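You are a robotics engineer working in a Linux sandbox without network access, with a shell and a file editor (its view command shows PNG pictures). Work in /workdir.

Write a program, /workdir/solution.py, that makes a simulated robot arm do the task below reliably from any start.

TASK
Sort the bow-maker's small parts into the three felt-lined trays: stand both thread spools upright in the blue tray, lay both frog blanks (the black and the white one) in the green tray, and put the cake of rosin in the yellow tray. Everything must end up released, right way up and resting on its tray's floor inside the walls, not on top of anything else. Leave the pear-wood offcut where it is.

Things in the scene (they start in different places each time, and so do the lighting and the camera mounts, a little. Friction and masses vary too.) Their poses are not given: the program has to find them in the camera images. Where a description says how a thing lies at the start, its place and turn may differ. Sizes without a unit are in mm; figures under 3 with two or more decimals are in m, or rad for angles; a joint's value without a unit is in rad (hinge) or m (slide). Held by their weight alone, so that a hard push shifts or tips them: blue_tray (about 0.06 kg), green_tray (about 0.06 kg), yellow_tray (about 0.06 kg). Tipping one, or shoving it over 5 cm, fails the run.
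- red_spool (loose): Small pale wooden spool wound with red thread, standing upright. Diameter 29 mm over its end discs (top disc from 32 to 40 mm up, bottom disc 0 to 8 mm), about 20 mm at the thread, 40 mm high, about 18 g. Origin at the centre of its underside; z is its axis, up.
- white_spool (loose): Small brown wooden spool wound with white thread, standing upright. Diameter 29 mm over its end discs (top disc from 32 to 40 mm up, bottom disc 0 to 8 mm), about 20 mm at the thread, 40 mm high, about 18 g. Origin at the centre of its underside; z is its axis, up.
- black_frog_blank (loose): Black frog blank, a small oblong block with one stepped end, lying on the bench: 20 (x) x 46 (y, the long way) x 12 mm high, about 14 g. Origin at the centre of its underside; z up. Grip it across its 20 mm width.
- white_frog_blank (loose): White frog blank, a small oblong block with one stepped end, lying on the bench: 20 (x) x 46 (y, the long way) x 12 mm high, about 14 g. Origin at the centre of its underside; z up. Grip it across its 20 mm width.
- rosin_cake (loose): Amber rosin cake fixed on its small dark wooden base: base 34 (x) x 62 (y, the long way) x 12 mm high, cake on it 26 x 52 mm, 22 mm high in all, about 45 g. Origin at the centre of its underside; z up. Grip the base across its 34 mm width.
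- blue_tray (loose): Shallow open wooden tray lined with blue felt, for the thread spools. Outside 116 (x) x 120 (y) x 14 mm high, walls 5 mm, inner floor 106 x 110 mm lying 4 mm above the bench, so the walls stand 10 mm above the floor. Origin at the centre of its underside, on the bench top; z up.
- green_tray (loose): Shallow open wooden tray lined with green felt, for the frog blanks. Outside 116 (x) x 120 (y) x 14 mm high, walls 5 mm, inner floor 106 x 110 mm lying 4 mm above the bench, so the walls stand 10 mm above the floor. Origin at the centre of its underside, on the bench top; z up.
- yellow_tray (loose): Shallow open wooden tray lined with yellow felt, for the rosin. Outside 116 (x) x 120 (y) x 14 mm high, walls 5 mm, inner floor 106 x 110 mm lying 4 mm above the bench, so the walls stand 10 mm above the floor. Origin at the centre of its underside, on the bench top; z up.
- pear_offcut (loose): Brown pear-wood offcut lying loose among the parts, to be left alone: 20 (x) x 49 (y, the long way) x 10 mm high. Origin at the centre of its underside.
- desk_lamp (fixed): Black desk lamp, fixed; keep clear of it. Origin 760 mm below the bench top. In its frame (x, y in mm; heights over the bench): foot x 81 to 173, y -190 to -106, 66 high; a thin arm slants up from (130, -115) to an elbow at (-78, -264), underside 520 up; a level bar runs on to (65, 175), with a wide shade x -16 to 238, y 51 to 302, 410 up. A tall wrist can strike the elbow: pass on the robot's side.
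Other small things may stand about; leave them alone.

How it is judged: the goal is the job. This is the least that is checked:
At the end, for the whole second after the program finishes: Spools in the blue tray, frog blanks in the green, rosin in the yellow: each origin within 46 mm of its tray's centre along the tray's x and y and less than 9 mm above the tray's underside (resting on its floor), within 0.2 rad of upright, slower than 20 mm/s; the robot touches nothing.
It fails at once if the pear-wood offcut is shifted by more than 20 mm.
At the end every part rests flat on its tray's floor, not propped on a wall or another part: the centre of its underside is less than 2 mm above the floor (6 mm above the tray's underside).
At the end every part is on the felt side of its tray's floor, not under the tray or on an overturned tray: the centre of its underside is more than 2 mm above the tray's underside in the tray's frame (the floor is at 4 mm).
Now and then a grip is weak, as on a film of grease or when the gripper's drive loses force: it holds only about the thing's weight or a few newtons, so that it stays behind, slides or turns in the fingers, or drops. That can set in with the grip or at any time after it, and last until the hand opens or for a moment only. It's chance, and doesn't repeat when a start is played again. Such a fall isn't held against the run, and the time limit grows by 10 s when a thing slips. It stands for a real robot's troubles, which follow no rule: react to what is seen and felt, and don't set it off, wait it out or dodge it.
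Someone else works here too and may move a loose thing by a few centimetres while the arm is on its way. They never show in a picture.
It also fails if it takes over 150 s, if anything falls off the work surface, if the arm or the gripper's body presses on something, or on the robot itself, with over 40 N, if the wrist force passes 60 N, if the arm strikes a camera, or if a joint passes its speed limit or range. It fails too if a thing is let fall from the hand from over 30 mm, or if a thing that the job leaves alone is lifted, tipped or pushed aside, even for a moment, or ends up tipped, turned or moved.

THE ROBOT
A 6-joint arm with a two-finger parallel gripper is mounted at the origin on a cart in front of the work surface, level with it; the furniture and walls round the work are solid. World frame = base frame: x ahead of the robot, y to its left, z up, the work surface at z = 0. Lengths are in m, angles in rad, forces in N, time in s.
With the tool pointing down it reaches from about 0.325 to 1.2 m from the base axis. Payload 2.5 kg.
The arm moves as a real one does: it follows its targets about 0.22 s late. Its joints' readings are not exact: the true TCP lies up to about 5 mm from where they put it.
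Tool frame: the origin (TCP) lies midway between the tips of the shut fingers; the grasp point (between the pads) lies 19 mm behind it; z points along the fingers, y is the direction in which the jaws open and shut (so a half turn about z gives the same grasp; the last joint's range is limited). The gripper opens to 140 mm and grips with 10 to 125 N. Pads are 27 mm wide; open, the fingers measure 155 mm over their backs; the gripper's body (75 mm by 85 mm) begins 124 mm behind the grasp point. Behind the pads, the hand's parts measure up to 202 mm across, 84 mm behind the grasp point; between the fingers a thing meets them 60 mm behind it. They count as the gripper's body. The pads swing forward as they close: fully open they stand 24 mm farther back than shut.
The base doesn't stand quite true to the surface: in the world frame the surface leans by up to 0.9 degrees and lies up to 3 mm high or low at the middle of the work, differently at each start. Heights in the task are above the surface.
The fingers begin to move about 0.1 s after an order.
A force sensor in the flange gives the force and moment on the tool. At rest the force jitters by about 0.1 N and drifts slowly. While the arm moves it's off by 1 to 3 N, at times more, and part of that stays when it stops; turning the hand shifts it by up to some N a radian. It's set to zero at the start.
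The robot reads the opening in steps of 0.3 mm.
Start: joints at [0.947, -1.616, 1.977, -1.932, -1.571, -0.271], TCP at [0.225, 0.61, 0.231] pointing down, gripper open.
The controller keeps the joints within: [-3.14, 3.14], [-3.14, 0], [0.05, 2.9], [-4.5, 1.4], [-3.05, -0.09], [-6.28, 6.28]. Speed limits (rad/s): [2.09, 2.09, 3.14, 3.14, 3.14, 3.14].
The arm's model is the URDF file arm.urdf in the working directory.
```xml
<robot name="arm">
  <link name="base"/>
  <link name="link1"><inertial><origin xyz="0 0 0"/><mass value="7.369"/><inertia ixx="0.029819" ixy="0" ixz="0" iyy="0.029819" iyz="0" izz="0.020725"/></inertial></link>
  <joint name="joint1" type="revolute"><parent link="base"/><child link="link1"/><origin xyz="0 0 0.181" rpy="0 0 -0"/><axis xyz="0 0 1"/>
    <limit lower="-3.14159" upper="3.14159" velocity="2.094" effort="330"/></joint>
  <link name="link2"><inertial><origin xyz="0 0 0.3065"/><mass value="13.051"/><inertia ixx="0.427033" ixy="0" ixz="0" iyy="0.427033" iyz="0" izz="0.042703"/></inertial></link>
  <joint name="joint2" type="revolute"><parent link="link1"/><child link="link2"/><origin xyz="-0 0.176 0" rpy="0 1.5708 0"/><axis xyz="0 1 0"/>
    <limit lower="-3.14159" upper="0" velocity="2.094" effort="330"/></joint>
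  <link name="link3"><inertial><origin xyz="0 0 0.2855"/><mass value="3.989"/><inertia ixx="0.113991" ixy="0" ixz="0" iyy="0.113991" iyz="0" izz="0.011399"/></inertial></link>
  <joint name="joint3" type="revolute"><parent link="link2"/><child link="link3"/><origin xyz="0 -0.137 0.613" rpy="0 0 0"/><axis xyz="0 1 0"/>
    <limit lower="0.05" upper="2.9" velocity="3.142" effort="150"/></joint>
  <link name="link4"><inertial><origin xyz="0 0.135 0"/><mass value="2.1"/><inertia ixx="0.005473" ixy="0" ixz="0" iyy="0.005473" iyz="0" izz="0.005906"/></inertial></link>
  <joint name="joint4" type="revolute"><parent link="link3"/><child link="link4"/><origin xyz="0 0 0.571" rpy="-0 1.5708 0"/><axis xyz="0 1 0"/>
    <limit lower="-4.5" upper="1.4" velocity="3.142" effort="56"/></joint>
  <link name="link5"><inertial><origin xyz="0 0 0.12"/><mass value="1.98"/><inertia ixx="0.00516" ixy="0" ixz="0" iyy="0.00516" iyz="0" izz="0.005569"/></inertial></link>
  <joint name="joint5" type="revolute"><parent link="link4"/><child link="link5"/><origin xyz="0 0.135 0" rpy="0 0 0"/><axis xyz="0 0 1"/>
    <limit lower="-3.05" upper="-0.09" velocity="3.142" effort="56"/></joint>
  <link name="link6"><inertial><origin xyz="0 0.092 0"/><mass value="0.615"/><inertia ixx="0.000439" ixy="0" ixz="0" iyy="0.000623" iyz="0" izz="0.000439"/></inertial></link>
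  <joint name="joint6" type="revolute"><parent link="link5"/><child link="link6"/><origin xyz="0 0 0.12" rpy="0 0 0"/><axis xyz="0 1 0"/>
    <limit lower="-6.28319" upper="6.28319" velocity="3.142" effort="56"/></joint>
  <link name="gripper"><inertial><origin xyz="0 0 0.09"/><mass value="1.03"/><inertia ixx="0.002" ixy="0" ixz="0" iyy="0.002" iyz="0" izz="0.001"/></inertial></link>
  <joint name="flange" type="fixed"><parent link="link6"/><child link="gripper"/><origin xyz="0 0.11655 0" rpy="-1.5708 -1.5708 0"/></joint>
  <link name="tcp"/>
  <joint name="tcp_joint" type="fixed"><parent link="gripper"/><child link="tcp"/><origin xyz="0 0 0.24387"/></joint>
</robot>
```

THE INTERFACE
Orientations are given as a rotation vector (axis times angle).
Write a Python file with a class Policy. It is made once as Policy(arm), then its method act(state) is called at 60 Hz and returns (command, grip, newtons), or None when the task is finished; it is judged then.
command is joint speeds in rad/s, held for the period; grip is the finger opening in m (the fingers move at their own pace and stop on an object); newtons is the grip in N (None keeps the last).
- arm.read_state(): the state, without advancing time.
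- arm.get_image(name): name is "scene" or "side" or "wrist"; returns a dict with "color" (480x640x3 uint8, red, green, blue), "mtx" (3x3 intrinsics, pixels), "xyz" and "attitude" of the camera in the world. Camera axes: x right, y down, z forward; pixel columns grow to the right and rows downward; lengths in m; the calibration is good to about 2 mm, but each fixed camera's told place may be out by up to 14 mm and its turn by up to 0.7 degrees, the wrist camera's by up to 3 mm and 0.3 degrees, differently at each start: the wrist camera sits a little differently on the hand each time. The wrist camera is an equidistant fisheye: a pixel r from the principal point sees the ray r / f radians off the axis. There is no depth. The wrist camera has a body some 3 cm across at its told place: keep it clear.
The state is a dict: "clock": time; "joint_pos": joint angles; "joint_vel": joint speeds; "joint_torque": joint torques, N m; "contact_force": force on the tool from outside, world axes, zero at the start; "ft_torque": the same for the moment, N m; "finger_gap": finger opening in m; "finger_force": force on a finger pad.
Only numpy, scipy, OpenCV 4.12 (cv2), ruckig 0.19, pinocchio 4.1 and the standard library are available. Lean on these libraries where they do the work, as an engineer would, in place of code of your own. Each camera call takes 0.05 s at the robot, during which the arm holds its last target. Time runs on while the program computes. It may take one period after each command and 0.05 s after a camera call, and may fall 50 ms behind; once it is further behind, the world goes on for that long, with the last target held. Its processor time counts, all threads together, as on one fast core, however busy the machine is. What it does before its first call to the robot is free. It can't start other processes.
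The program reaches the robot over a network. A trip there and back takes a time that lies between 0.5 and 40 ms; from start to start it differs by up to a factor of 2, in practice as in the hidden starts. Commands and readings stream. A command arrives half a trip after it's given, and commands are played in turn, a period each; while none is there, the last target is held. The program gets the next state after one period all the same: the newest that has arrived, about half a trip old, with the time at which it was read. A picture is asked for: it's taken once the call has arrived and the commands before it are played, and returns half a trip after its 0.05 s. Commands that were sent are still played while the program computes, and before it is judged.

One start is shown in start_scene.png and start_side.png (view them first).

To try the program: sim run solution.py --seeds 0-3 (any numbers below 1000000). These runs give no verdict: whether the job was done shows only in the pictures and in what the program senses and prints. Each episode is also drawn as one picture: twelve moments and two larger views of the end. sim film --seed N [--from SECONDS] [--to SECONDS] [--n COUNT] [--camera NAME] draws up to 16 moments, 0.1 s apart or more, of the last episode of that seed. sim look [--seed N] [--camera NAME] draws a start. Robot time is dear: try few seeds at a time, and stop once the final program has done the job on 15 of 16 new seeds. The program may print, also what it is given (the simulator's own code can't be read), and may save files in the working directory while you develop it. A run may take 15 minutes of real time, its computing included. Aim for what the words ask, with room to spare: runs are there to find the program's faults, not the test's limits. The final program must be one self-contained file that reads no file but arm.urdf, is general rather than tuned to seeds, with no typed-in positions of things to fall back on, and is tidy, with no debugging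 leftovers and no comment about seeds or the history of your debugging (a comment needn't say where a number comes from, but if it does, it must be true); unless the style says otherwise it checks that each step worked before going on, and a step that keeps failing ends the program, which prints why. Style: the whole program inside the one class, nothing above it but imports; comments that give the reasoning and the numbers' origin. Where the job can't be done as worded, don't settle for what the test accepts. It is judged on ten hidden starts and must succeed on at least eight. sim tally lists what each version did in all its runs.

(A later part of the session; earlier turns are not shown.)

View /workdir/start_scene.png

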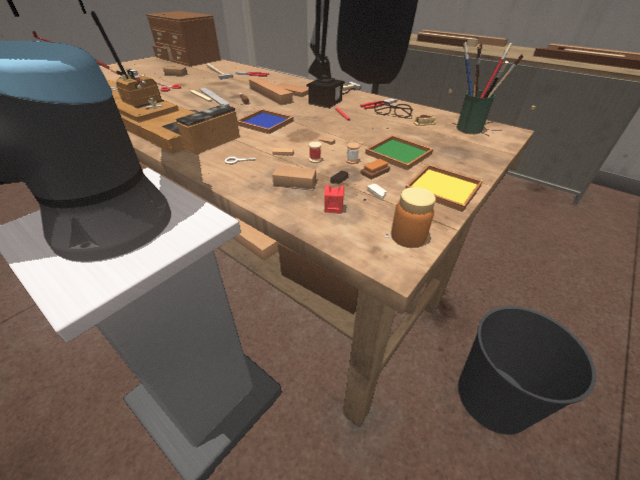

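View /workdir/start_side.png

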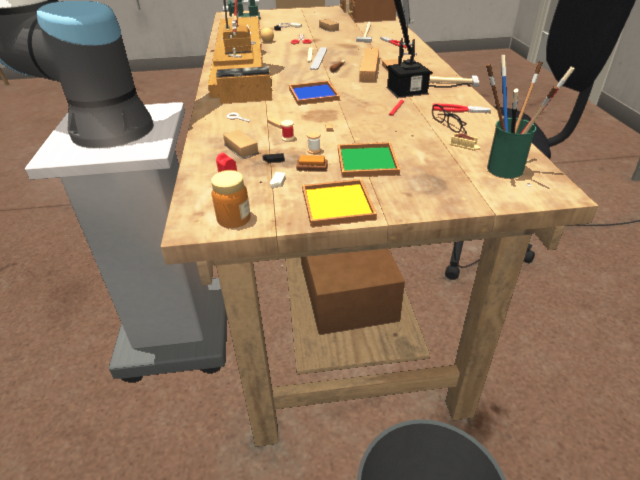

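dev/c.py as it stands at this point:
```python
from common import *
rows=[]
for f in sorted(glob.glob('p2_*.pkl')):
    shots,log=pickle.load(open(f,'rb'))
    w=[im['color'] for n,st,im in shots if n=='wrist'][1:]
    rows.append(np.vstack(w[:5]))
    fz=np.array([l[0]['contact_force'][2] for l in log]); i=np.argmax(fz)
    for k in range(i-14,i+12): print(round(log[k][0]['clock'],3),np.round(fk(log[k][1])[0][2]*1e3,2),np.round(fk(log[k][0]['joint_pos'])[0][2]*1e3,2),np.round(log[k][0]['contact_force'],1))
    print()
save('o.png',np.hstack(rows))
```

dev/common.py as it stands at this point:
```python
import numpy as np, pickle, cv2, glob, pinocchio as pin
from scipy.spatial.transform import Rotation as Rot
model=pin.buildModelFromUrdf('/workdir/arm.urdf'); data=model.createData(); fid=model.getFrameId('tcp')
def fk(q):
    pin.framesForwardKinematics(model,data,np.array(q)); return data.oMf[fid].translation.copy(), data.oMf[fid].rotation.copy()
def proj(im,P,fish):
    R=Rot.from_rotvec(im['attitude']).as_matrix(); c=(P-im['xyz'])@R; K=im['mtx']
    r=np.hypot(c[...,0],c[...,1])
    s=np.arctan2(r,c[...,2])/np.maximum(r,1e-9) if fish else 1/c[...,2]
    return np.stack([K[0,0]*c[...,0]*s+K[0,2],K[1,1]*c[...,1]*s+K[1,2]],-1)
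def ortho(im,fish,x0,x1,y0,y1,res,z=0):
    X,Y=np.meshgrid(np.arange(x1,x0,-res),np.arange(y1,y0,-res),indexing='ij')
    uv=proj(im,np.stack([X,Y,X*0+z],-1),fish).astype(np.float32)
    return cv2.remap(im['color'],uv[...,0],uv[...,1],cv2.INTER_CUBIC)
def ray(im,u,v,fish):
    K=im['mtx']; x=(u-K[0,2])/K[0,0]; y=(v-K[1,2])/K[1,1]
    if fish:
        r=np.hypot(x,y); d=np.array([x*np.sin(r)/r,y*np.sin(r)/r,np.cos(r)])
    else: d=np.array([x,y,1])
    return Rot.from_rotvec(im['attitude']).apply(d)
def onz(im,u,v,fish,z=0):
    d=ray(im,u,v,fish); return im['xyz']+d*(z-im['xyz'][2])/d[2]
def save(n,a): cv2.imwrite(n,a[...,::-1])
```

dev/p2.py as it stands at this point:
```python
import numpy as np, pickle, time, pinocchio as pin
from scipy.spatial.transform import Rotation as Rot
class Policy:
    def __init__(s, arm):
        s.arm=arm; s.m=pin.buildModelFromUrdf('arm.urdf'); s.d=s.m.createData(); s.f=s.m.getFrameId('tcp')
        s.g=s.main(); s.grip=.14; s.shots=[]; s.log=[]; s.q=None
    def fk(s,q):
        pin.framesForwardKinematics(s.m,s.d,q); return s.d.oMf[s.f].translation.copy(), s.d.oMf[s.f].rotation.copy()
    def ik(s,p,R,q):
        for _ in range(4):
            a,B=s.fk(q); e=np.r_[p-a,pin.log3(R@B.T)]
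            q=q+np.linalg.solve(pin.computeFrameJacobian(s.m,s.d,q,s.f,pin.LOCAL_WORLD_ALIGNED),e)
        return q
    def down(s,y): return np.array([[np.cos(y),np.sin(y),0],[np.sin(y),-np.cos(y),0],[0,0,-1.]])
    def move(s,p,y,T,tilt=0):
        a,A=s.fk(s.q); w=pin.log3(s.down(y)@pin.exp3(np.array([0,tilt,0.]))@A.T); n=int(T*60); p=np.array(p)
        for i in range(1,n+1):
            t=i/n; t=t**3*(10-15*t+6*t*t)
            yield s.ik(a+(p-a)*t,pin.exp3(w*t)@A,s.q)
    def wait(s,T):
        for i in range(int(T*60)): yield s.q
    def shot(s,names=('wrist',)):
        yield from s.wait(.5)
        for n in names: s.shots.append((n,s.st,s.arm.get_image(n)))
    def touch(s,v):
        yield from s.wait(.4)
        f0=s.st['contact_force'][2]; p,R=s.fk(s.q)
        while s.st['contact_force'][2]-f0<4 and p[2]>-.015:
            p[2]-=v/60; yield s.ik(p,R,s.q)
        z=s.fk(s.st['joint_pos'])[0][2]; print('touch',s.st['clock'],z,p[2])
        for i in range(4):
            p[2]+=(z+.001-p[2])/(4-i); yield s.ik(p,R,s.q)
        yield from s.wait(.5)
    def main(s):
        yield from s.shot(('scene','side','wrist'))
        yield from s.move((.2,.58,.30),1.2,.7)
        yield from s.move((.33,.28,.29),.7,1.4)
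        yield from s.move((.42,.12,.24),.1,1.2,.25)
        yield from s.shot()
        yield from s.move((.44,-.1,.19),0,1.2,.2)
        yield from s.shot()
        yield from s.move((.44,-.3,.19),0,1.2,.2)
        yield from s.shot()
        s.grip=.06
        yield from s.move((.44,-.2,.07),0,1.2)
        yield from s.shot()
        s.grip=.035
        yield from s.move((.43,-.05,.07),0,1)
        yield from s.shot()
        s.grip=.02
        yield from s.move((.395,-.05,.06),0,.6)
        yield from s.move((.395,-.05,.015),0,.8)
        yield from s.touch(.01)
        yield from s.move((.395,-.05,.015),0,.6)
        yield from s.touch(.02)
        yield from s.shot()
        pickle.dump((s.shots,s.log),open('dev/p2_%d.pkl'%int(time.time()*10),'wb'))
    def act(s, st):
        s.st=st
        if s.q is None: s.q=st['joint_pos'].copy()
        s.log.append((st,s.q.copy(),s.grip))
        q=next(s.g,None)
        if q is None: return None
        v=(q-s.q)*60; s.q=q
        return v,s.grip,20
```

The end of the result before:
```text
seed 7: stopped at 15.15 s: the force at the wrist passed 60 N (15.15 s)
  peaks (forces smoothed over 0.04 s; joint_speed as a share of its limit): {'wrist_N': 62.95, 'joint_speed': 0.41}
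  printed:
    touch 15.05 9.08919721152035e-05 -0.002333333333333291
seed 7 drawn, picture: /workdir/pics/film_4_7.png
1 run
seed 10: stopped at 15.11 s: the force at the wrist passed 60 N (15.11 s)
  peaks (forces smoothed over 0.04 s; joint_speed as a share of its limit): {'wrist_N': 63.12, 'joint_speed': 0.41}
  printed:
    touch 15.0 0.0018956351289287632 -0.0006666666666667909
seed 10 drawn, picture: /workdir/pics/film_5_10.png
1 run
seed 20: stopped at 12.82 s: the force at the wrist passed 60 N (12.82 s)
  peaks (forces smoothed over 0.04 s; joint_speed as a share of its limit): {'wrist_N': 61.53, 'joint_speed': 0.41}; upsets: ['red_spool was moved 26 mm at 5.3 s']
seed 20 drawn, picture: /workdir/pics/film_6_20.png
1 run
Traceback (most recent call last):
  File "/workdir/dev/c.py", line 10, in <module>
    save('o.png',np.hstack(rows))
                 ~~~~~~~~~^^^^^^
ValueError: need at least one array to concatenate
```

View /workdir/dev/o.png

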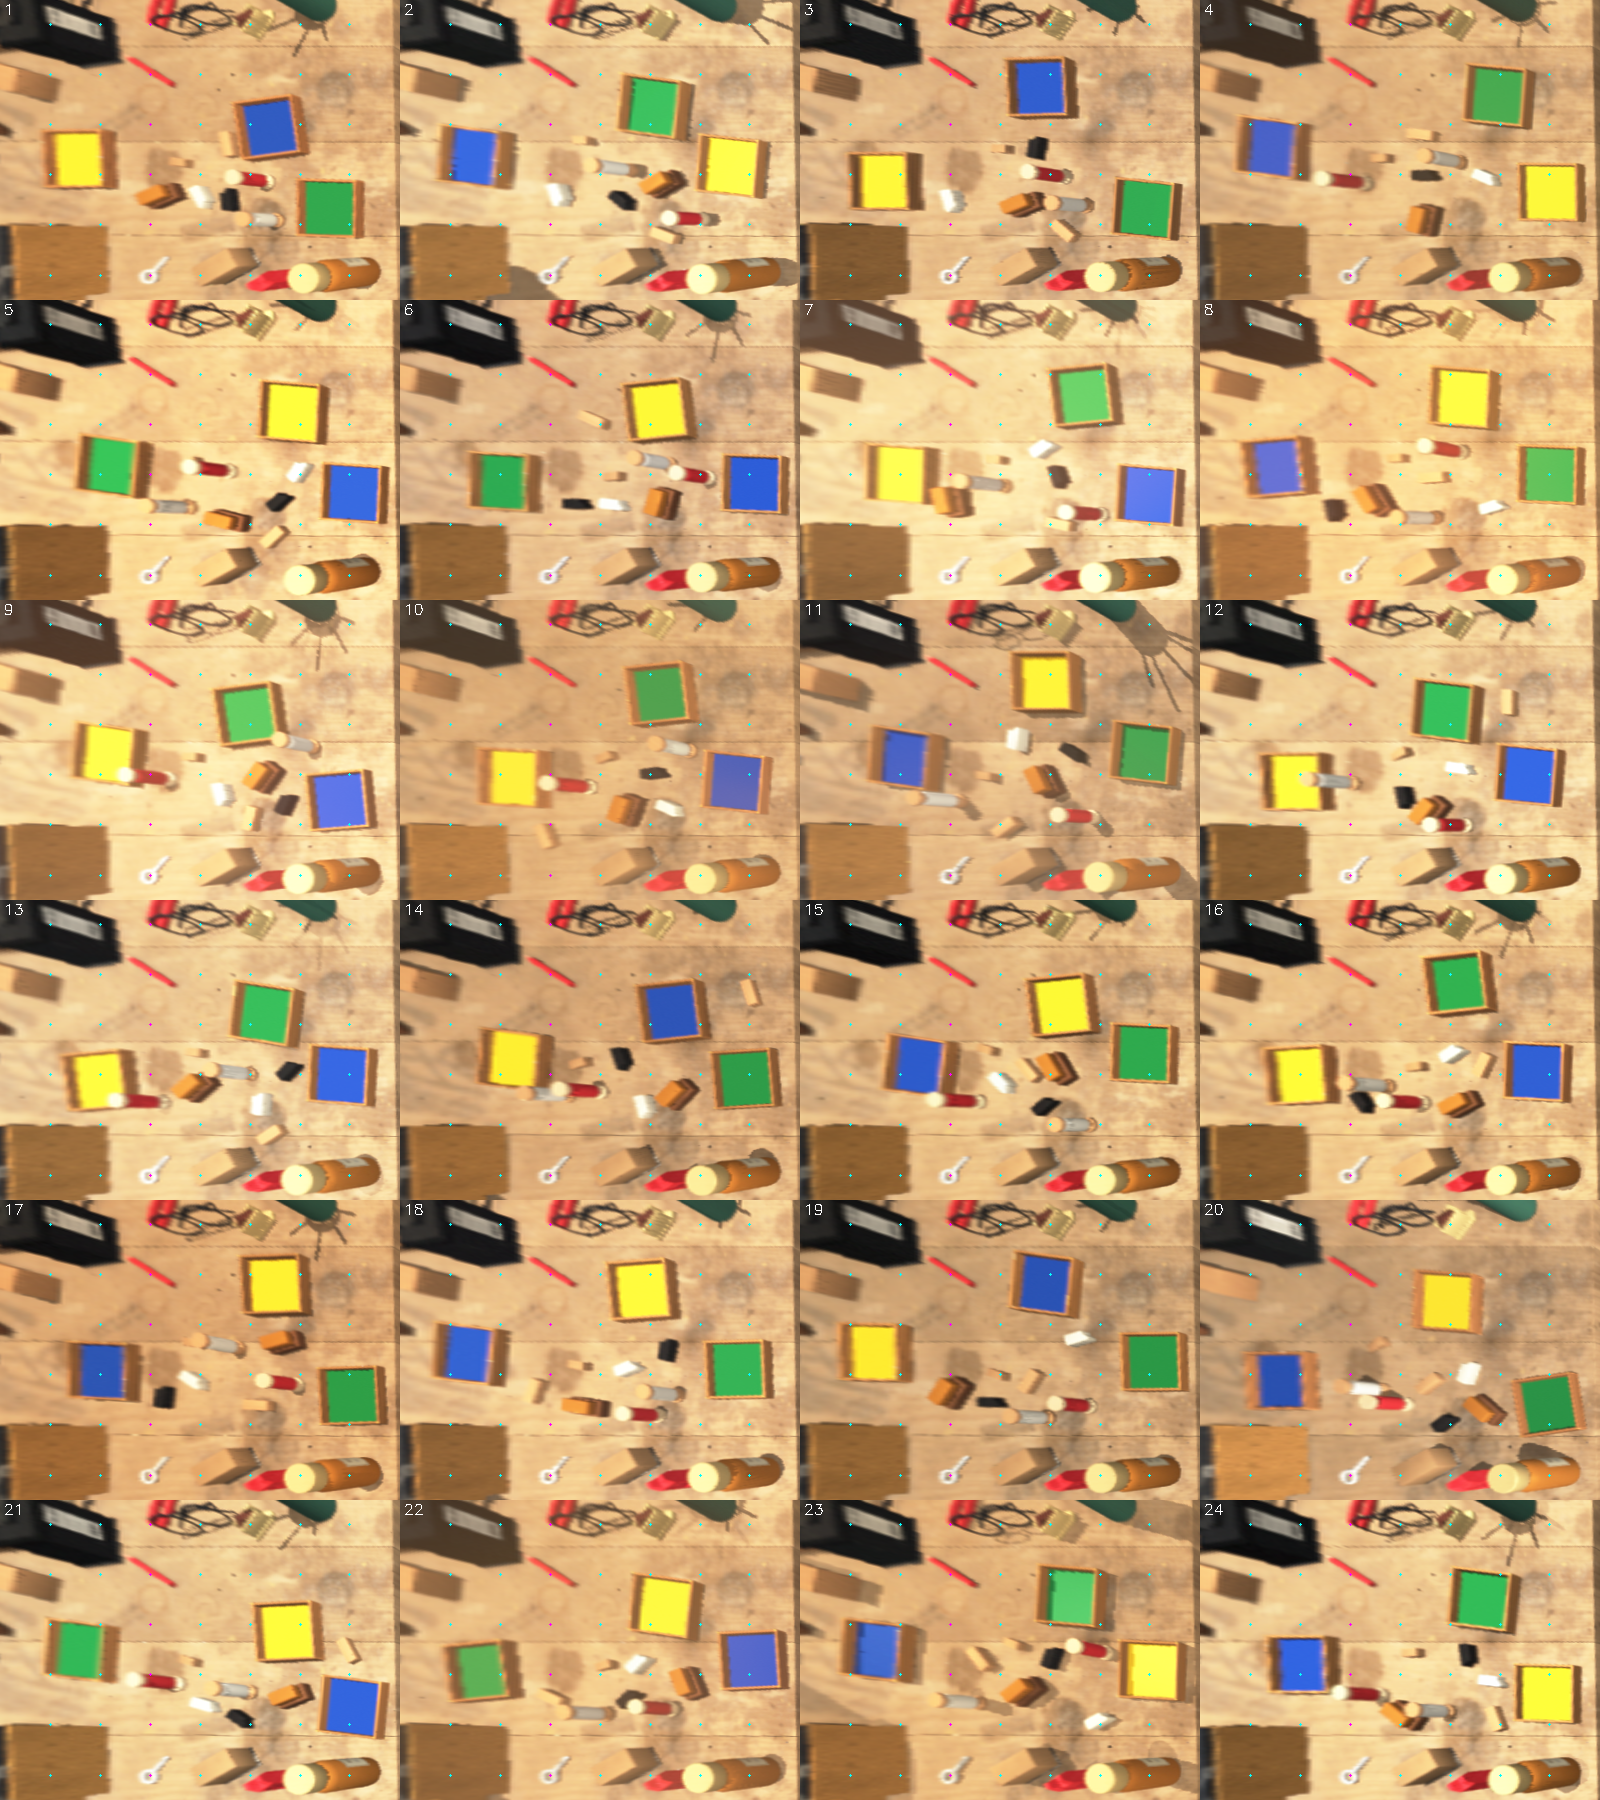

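```bash
cd /workdir; sim film --seed 20 --from 11.5 --to 12.8 --n 4 --camera wrist; cp pics/$(ls -t pics | head -1) dev/o2.png; python3 - <<'E'
s=open('dev/p2.py').read()
a=s.index("        s.grip=.02\n"); b=s.index("        pickle.dump")
open('dev/p3.py','w').write(s[:a]+s[b:])
s=s.replace("s.touch(.01)","s.touch(.0025)").replace("s.touch(.02)","s.touch(.004)").replace("-.05,.015)","-.05,.004)").replace("s.grip=.02\n","s.grip=.045\n").replace("(.395,-.05","(.385,-.02")
open('dev/p2.py','w').write(s)
E
sim run dev/p2.py --seeds 7;sim run dev/p3.py --seeds 10; sim run dev/p3.py --seeds 20; cd dev;  python3 c.py | head -27
```

View /workdir/dev/o.png

View /workdir/dev/o2.png

```text
picture: /workdir/pics/part_0_20.png
seed 7: ran (20.87 s)
  peaks (forces smoothed over 0.04 s; joint_speed as a share of its limit): {'wrist_N': 27.52, 'joint_speed': 0.41}
  printed:
    touch 15.4333 -0.0006632658393708746 -0.0012916666666665585
    touch 18.4167 -0.0006804336245548326 -0.001666666666666776
seed 7 drawn, picture: /workdir/pics/film_7_7.png
1 run
seed 10: ran (12.95 s)
  peaks (forces smoothed over 0.04 s; joint_speed as a share of its limit): {'wrist_N': 1.38, 'joint_speed': 0.41}
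seed 10 drawn, picture: /workdir/pics/film_8_10.png
1 run
seed 20: ran (12.87 s)
  peaks (forces smoothed over 0.04 s; joint_speed as a share of its limit): {'wrist_N': 1.38, 'joint_speed': 0.41}; upsets: ['red_spool was moved 26 mm at 5.3 s']
seed 20 drawn, picture: /workdir/pics/film_9_20.png
1 run
18.283 -1.13 -0.18 [-0.5 -2.5  0.2]
18.3 -1.2 -0.24 [-0.5 -2.4  0.4]
18.317 -1.27 -0.31 [-0.4 -2.3  0.3]
18.333 -1.33 -0.38 [-0.6 -2.3  0.2]
18.35 -1.4 -0.44 [-0.5 -2.2  0.3]
18.367 -1.47 -0.51 [-0.6 -2.4  0.4]
18.383 -1.53 -0.58 [-0.4 -2.1  0.6]
18.4 -1.6 -0.64 [-1.4 -1.9  3.4]
18.417 -1.67 -0.68 [-3.2 -1.4  7.1]
18.433 -1.17 -0.71 [-5.3 -0.5 11.5]
18.45 -0.67 -0.75 [-7.2 -0.1 15.3]
18.467 -0.18 -0.78 [-9.   0.8 19.2]
18.483 0.32 -0.8 [-10.7   1.3  22.8]
18.5 0.32 -0.82 [-12.1   2.   26.3]
18.517 0.32 -0.83 [-13.3   2.5  28.3]
18.533 0.32 -0.83 [-13.4   2.5  28.1]
18.55 0.32 -0.8 [-12.5   2.   24.7]
18.567 0.32 -0.76 [-10.2   1.2  19.2]
18.583 0.32 -0.72 [-7.5  0.1 13. ]
18.6 0.32 -0.67 [-4.5 -1.   6.6]
18.617 0.32 -0.62 [-2.1 -1.9  2.3]
18.633 0.32 -0.56 [-0.7 -2.3  0.3]
18.65 0.32 -0.48 [-0.1 -2.  -0. ]
18.667 0.32 -0.4 [-0.2 -2.4 -0. ]
18.683 0.32 -0.33 [-0.5 -2.3  0. ]
18.7 0.32 -0.25 [-0.7 -2.2  0.1]
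```

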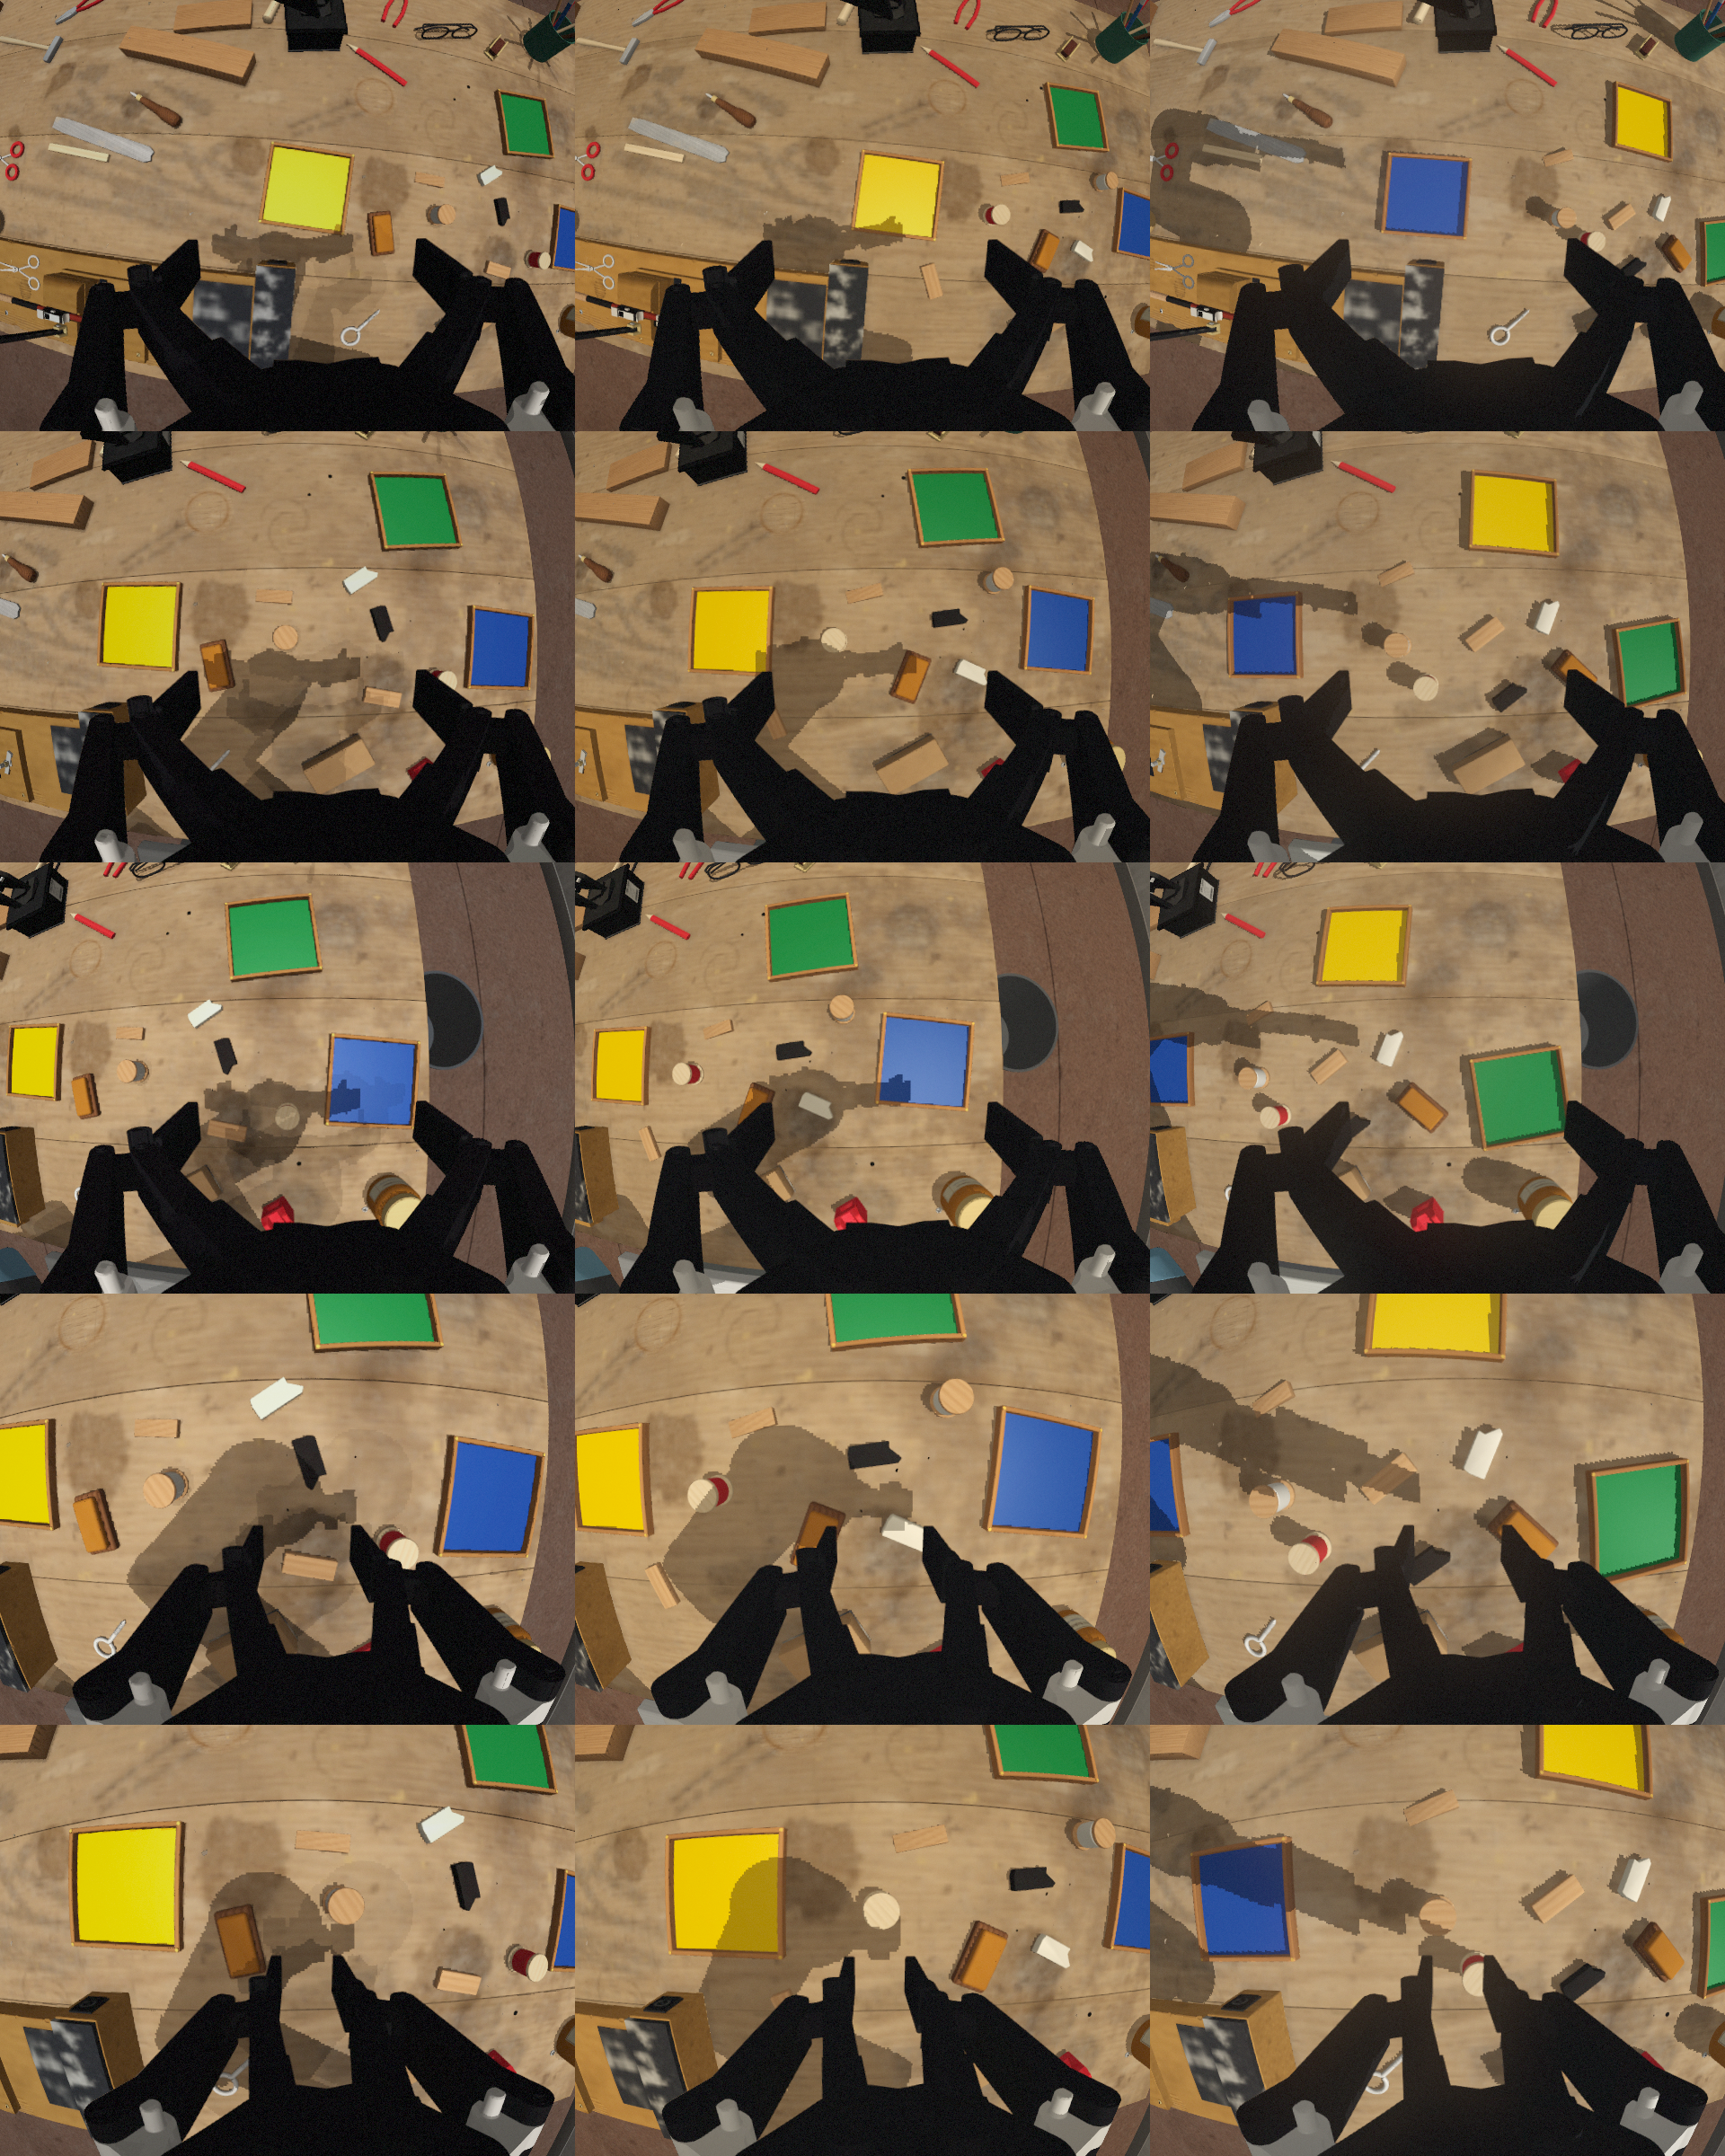

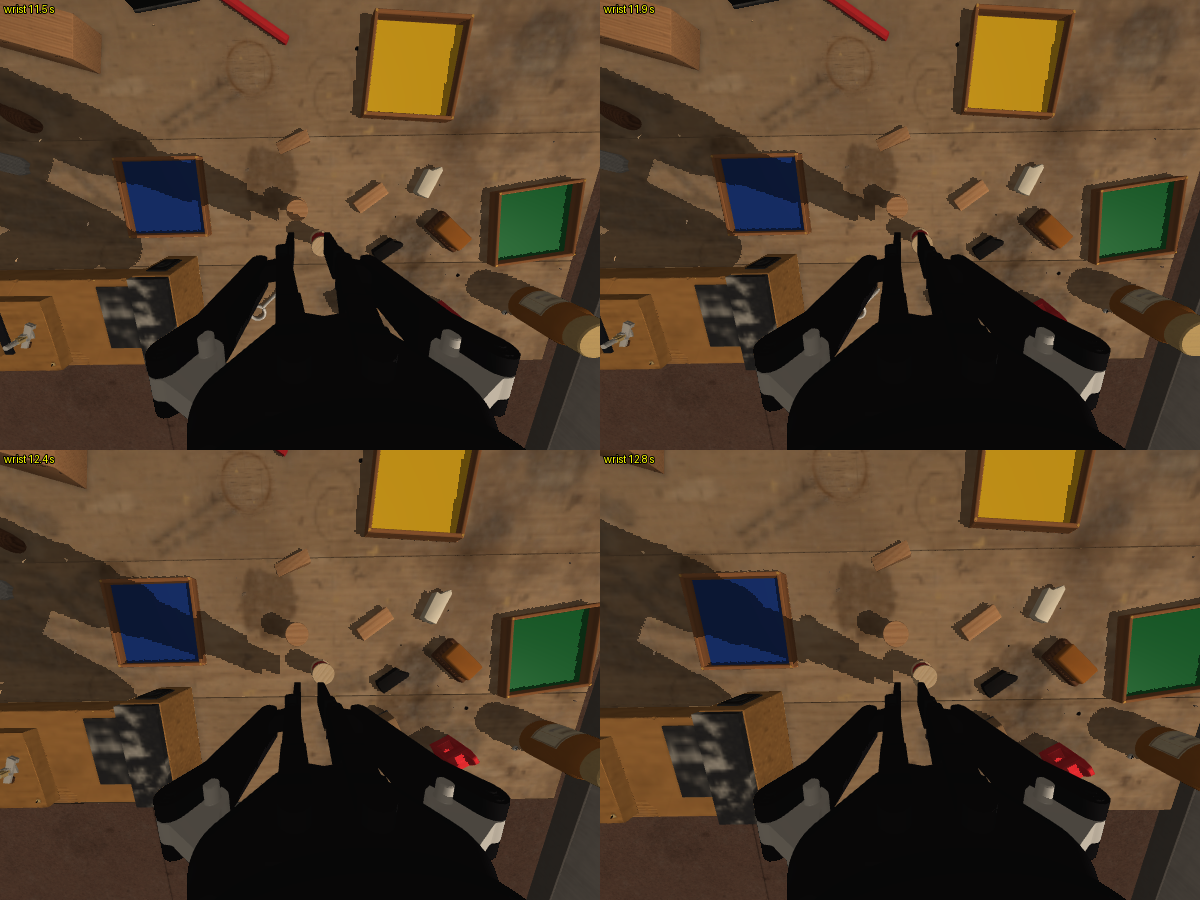

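```bash
cd /workdir/dev; cat > e.py <<'E'
from common import *
S=[]
for f in sorted(glob.glob('p[12]_*.pkl')):
    shots,log=pickle.load(open(f,'rb'))
    S.append([(st,im) for n,st,im in shots if n=='wrist'])
def feat(a):
    l=np.log(cv2.GaussianBlur(a.astype(np.float32),(0,0),.8)+4)
    f=np.stack([l[...,0]-l[...,1],l[...,1]-l[...,2],l.mean(-1)],-1)
    m=np.median(f[:250:4,::4].reshape(-1,3),0); return f,m
import matplotlib
E
cat > e.py <<'E'
from common import *
S=[]
for f in sorted(glob.glob('p[12]_*.pkl')):
    shots,log=pickle.load(open(f,'rb'))
    S.append([(st,im) for n,st,im in shots if n=='wrist'])
def feat(a):
    l=np.log(cv2.GaussianBlur(a.astype(np.float32),(0,0),.8)+4)
    f=np.stack([l[...,0]-l[...,1],l[...,1]-l[...,2],l.mean(-1)],-1)
    m=np.median(f[:250:4,::4].reshape(-1,3),0); return f,m
k=1920/1725
pts={(1,4):dict(wf=(275,1398),bf=(309,1458),wtop=(160,1490),wthr=(178,1485),cake=(90,1525),base=(108,1520),off=(310,1566),wedge=(157,1428),blue=(490,1495),green=(380,1320),yel=(20,1470),rtop=(403,1550),stain=(97,1445),shadow=(200,1500),wall=(380,1346),finger=(150,1630),key=(97,1643)),
(2,4):dict(wf=(905,1535),bf=(872,1455),wtop=(956,1395),wthr=(937,1402),cake=(822,1520),off=(662,1585),blue=(1045,1470),rtop=(703,1496),rthr=(722,1492),yel=(600,1470),shadow=(760,1500)),
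(3,4):dict(wf=(1483,1450),bf=(1432,1560),wtop=(1265,1503),wthr=(1286,1495),cake=(1535,1530),off=(1380,1487),blue=(1158,1500),green=(1635,1520),yel=(1430,1320),rtop=(1305,1556),rthr=(1323,1546),shadow=(1250,1440),finger=(1300,1630)),
(2,3):dict(wfsh=(815,1105),blue=(925,1060),bf=(792,1050),red=(850,1215)),(1,3):dict(rtopsh=(287,1117),offsh=(228,1131),bf=(225,1055),wthr=(144,1072))}
for (s,i),d in pts.items():
    im=S[s][i][1]['color']; f,m=feat(im); print(s,i,m)
    for n,(x,y) in d.items():
        x=int(x*k)-640*(s-1); y=int(y*k)-480*(i-1); print('   %-7s'%n,im[y,x],np.round(f[y-1:y+2,x-1:x+2].mean((0,1))-m,2))
def back(g): return .1*(np.cos(.049)-np.sqrt(1-(g/.2-.049)**2))
out=[]
for s in S:
    row=[]
    for i in (0,4):
        st,im=s[i]; p,R=fk(st['joint_pos']); g=st['finger_gap']
        for sg in(-1,1):
            P=np.array([[.0135,sg*g/2,-back(g)-.06],[.0135,sg*g/2,-back(g)],[.0135,sg*(g/2+.0075),-back(g)],[.0135,sg*(g/2+.0075),-back(g)-.06],[.0135,sg*g/2,-back(g)],[-.0135,sg*g/2,-back(g)],[-.0135,sg*g/2,-back(g)-.06]])
            uv=proj(im,P@R.T+p,1); c=np.round(uv[1]).astype(int)-[40,15]
            a=cv2.resize((255*(im['color'][c[1]:c[1]+70,c[0]:c[0]+80]/255)**.5).astype(np.uint8),None,fx=5,fy=5,interpolation=0)
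            cv2.polylines(a,[((uv-c+.5)*5).astype(np.int32)],0,(0,255,0)); row.append(a)
    out.append(np.hstack(row))
save('o.png',np.vstack(out))
E
python3 e.py
```

View /workdir/dev/o.png

```text
1 4 [0.18351197 0.28218436 4.9540825 ]
   wf      [233 236 217] [-0.19 -0.2   0.5 ]
   bf      [44 44 38] [-0.11 -0.21 -1.11]
   wtop    [223 177 124] [0.04 0.07 0.21]
   wthr    [100  97  89] [-0.14 -0.2  -0.34]
   cake    [203 134  42] [ 0.22  0.74 -0.23]
   base    [65 43 26] [ 0.23  0.15 -1.05]
   off     [195 152 103] [0.06 0.09 0.04]
   wedge   [215 170 120] [0.05 0.07 0.16]
   blue    [ 41  89 176] [-0.88 -0.95 -0.44]
   green   [ 45 155  80] [-1.32  0.33 -0.46]
   yel     [230 211   0] [-0.1   3.7  -0.89]
   rtop    [235 211 171] [-0.09 -0.08  0.39]
   stain   [161 128  90] [ 0.03  0.05 -0.11]
   shadow  [130 104  78] [ 0.02  0.01 -0.29]
   wall    [138  90  52] [ 0.19  0.25 -0.54]
   finger  [ 9  8 18] [-0.12 -0.53 -2.19]
   key     [194 192 183] [-0.16 -0.24  0.35]
2 4 [0.19387674 0.32147217 4.9035697 ]
   wf      [244 232 205] [-0.15 -0.2   0.54]
   bf      [46 43 41] [-0.13 -0.25 -1.05]
   wtop    [224 179 122] [0.03 0.06 0.24]
   wthr    [135 129 115] [-0.14 -0.2  -0.04]
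   cake    [139  86  29] [ 0.27  0.6  -0.55]
   off     [213 165 108] [0.05 0.08 0.2 ]
   blue    [ 62 100 174] [-0.66 -0.85 -0.22]
   rtop    [231 205 159] [-0.08 -0.07  0.38]
   rthr    [127  35  35] [ 1.15 -0.34 -0.94]
   yel     [240 203   0] [-0.03  3.63 -0.83]
   shadow  [134 108  77] [ 0.02 -0.01 -0.23]
3 4 [0.18021488 0.2829132  4.8914385 ]
   wf      [227 217 195] [-0.14 -0.18  0.49]
   bf      [55 46 44] [-0.04 -0.17 -0.88]
   wtop    [204 163 113] [0.04 0.07 0.18]
   wthr    [204 199 185] [-0.15 -0.21  0.4 ]
   cake    [187 123  44] [ 0.22  0.58 -0.2 ]
   off     [133 102  70] [ 0.08  0.08 -0.26]
   blue    [ 36  75 152] [-0.83 -0.95 -0.49]
   green   [ 72 160  97] [-0.97  0.22 -0.22]
   yel     [231 198  24] [-0.03  1.58 -0.15]
   rtop    [216 193 152] [-0.07 -0.07  0.36]
   rthr    [176  63  55] [ 0.85 -0.2  -0.41]
   shadow  [87 69 52] [ 0.03  0.02 -0.62]
   finger  [39 34 26] [-0.02 -0.1  -1.28]
2 3 [0.19855142 0.31314516 4.833685  ]
   wfsh    [168 158 134] [-0.14 -0.15  0.22]
   blue    [ 92 128 190] [-0.5  -0.7   0.07]
   bf      [43 40 37] [-0.1  -0.27 -1.07]
   red     [245  69  79] [ 1.08 -0.46 -0.16]
1 3 [0.18549013 0.2715869  4.8845625 ]
   rtopsh  [165 145 110] [-0.05 -0.02  0.04]
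   offsh   [127  95  61] [ 0.11  0.12 -0.34]
   bf      [44 38 31] [-0.05 -0.21 -1.12]
   wthr    [92 89 80] [-0.07 -0.11 -0.33]
```

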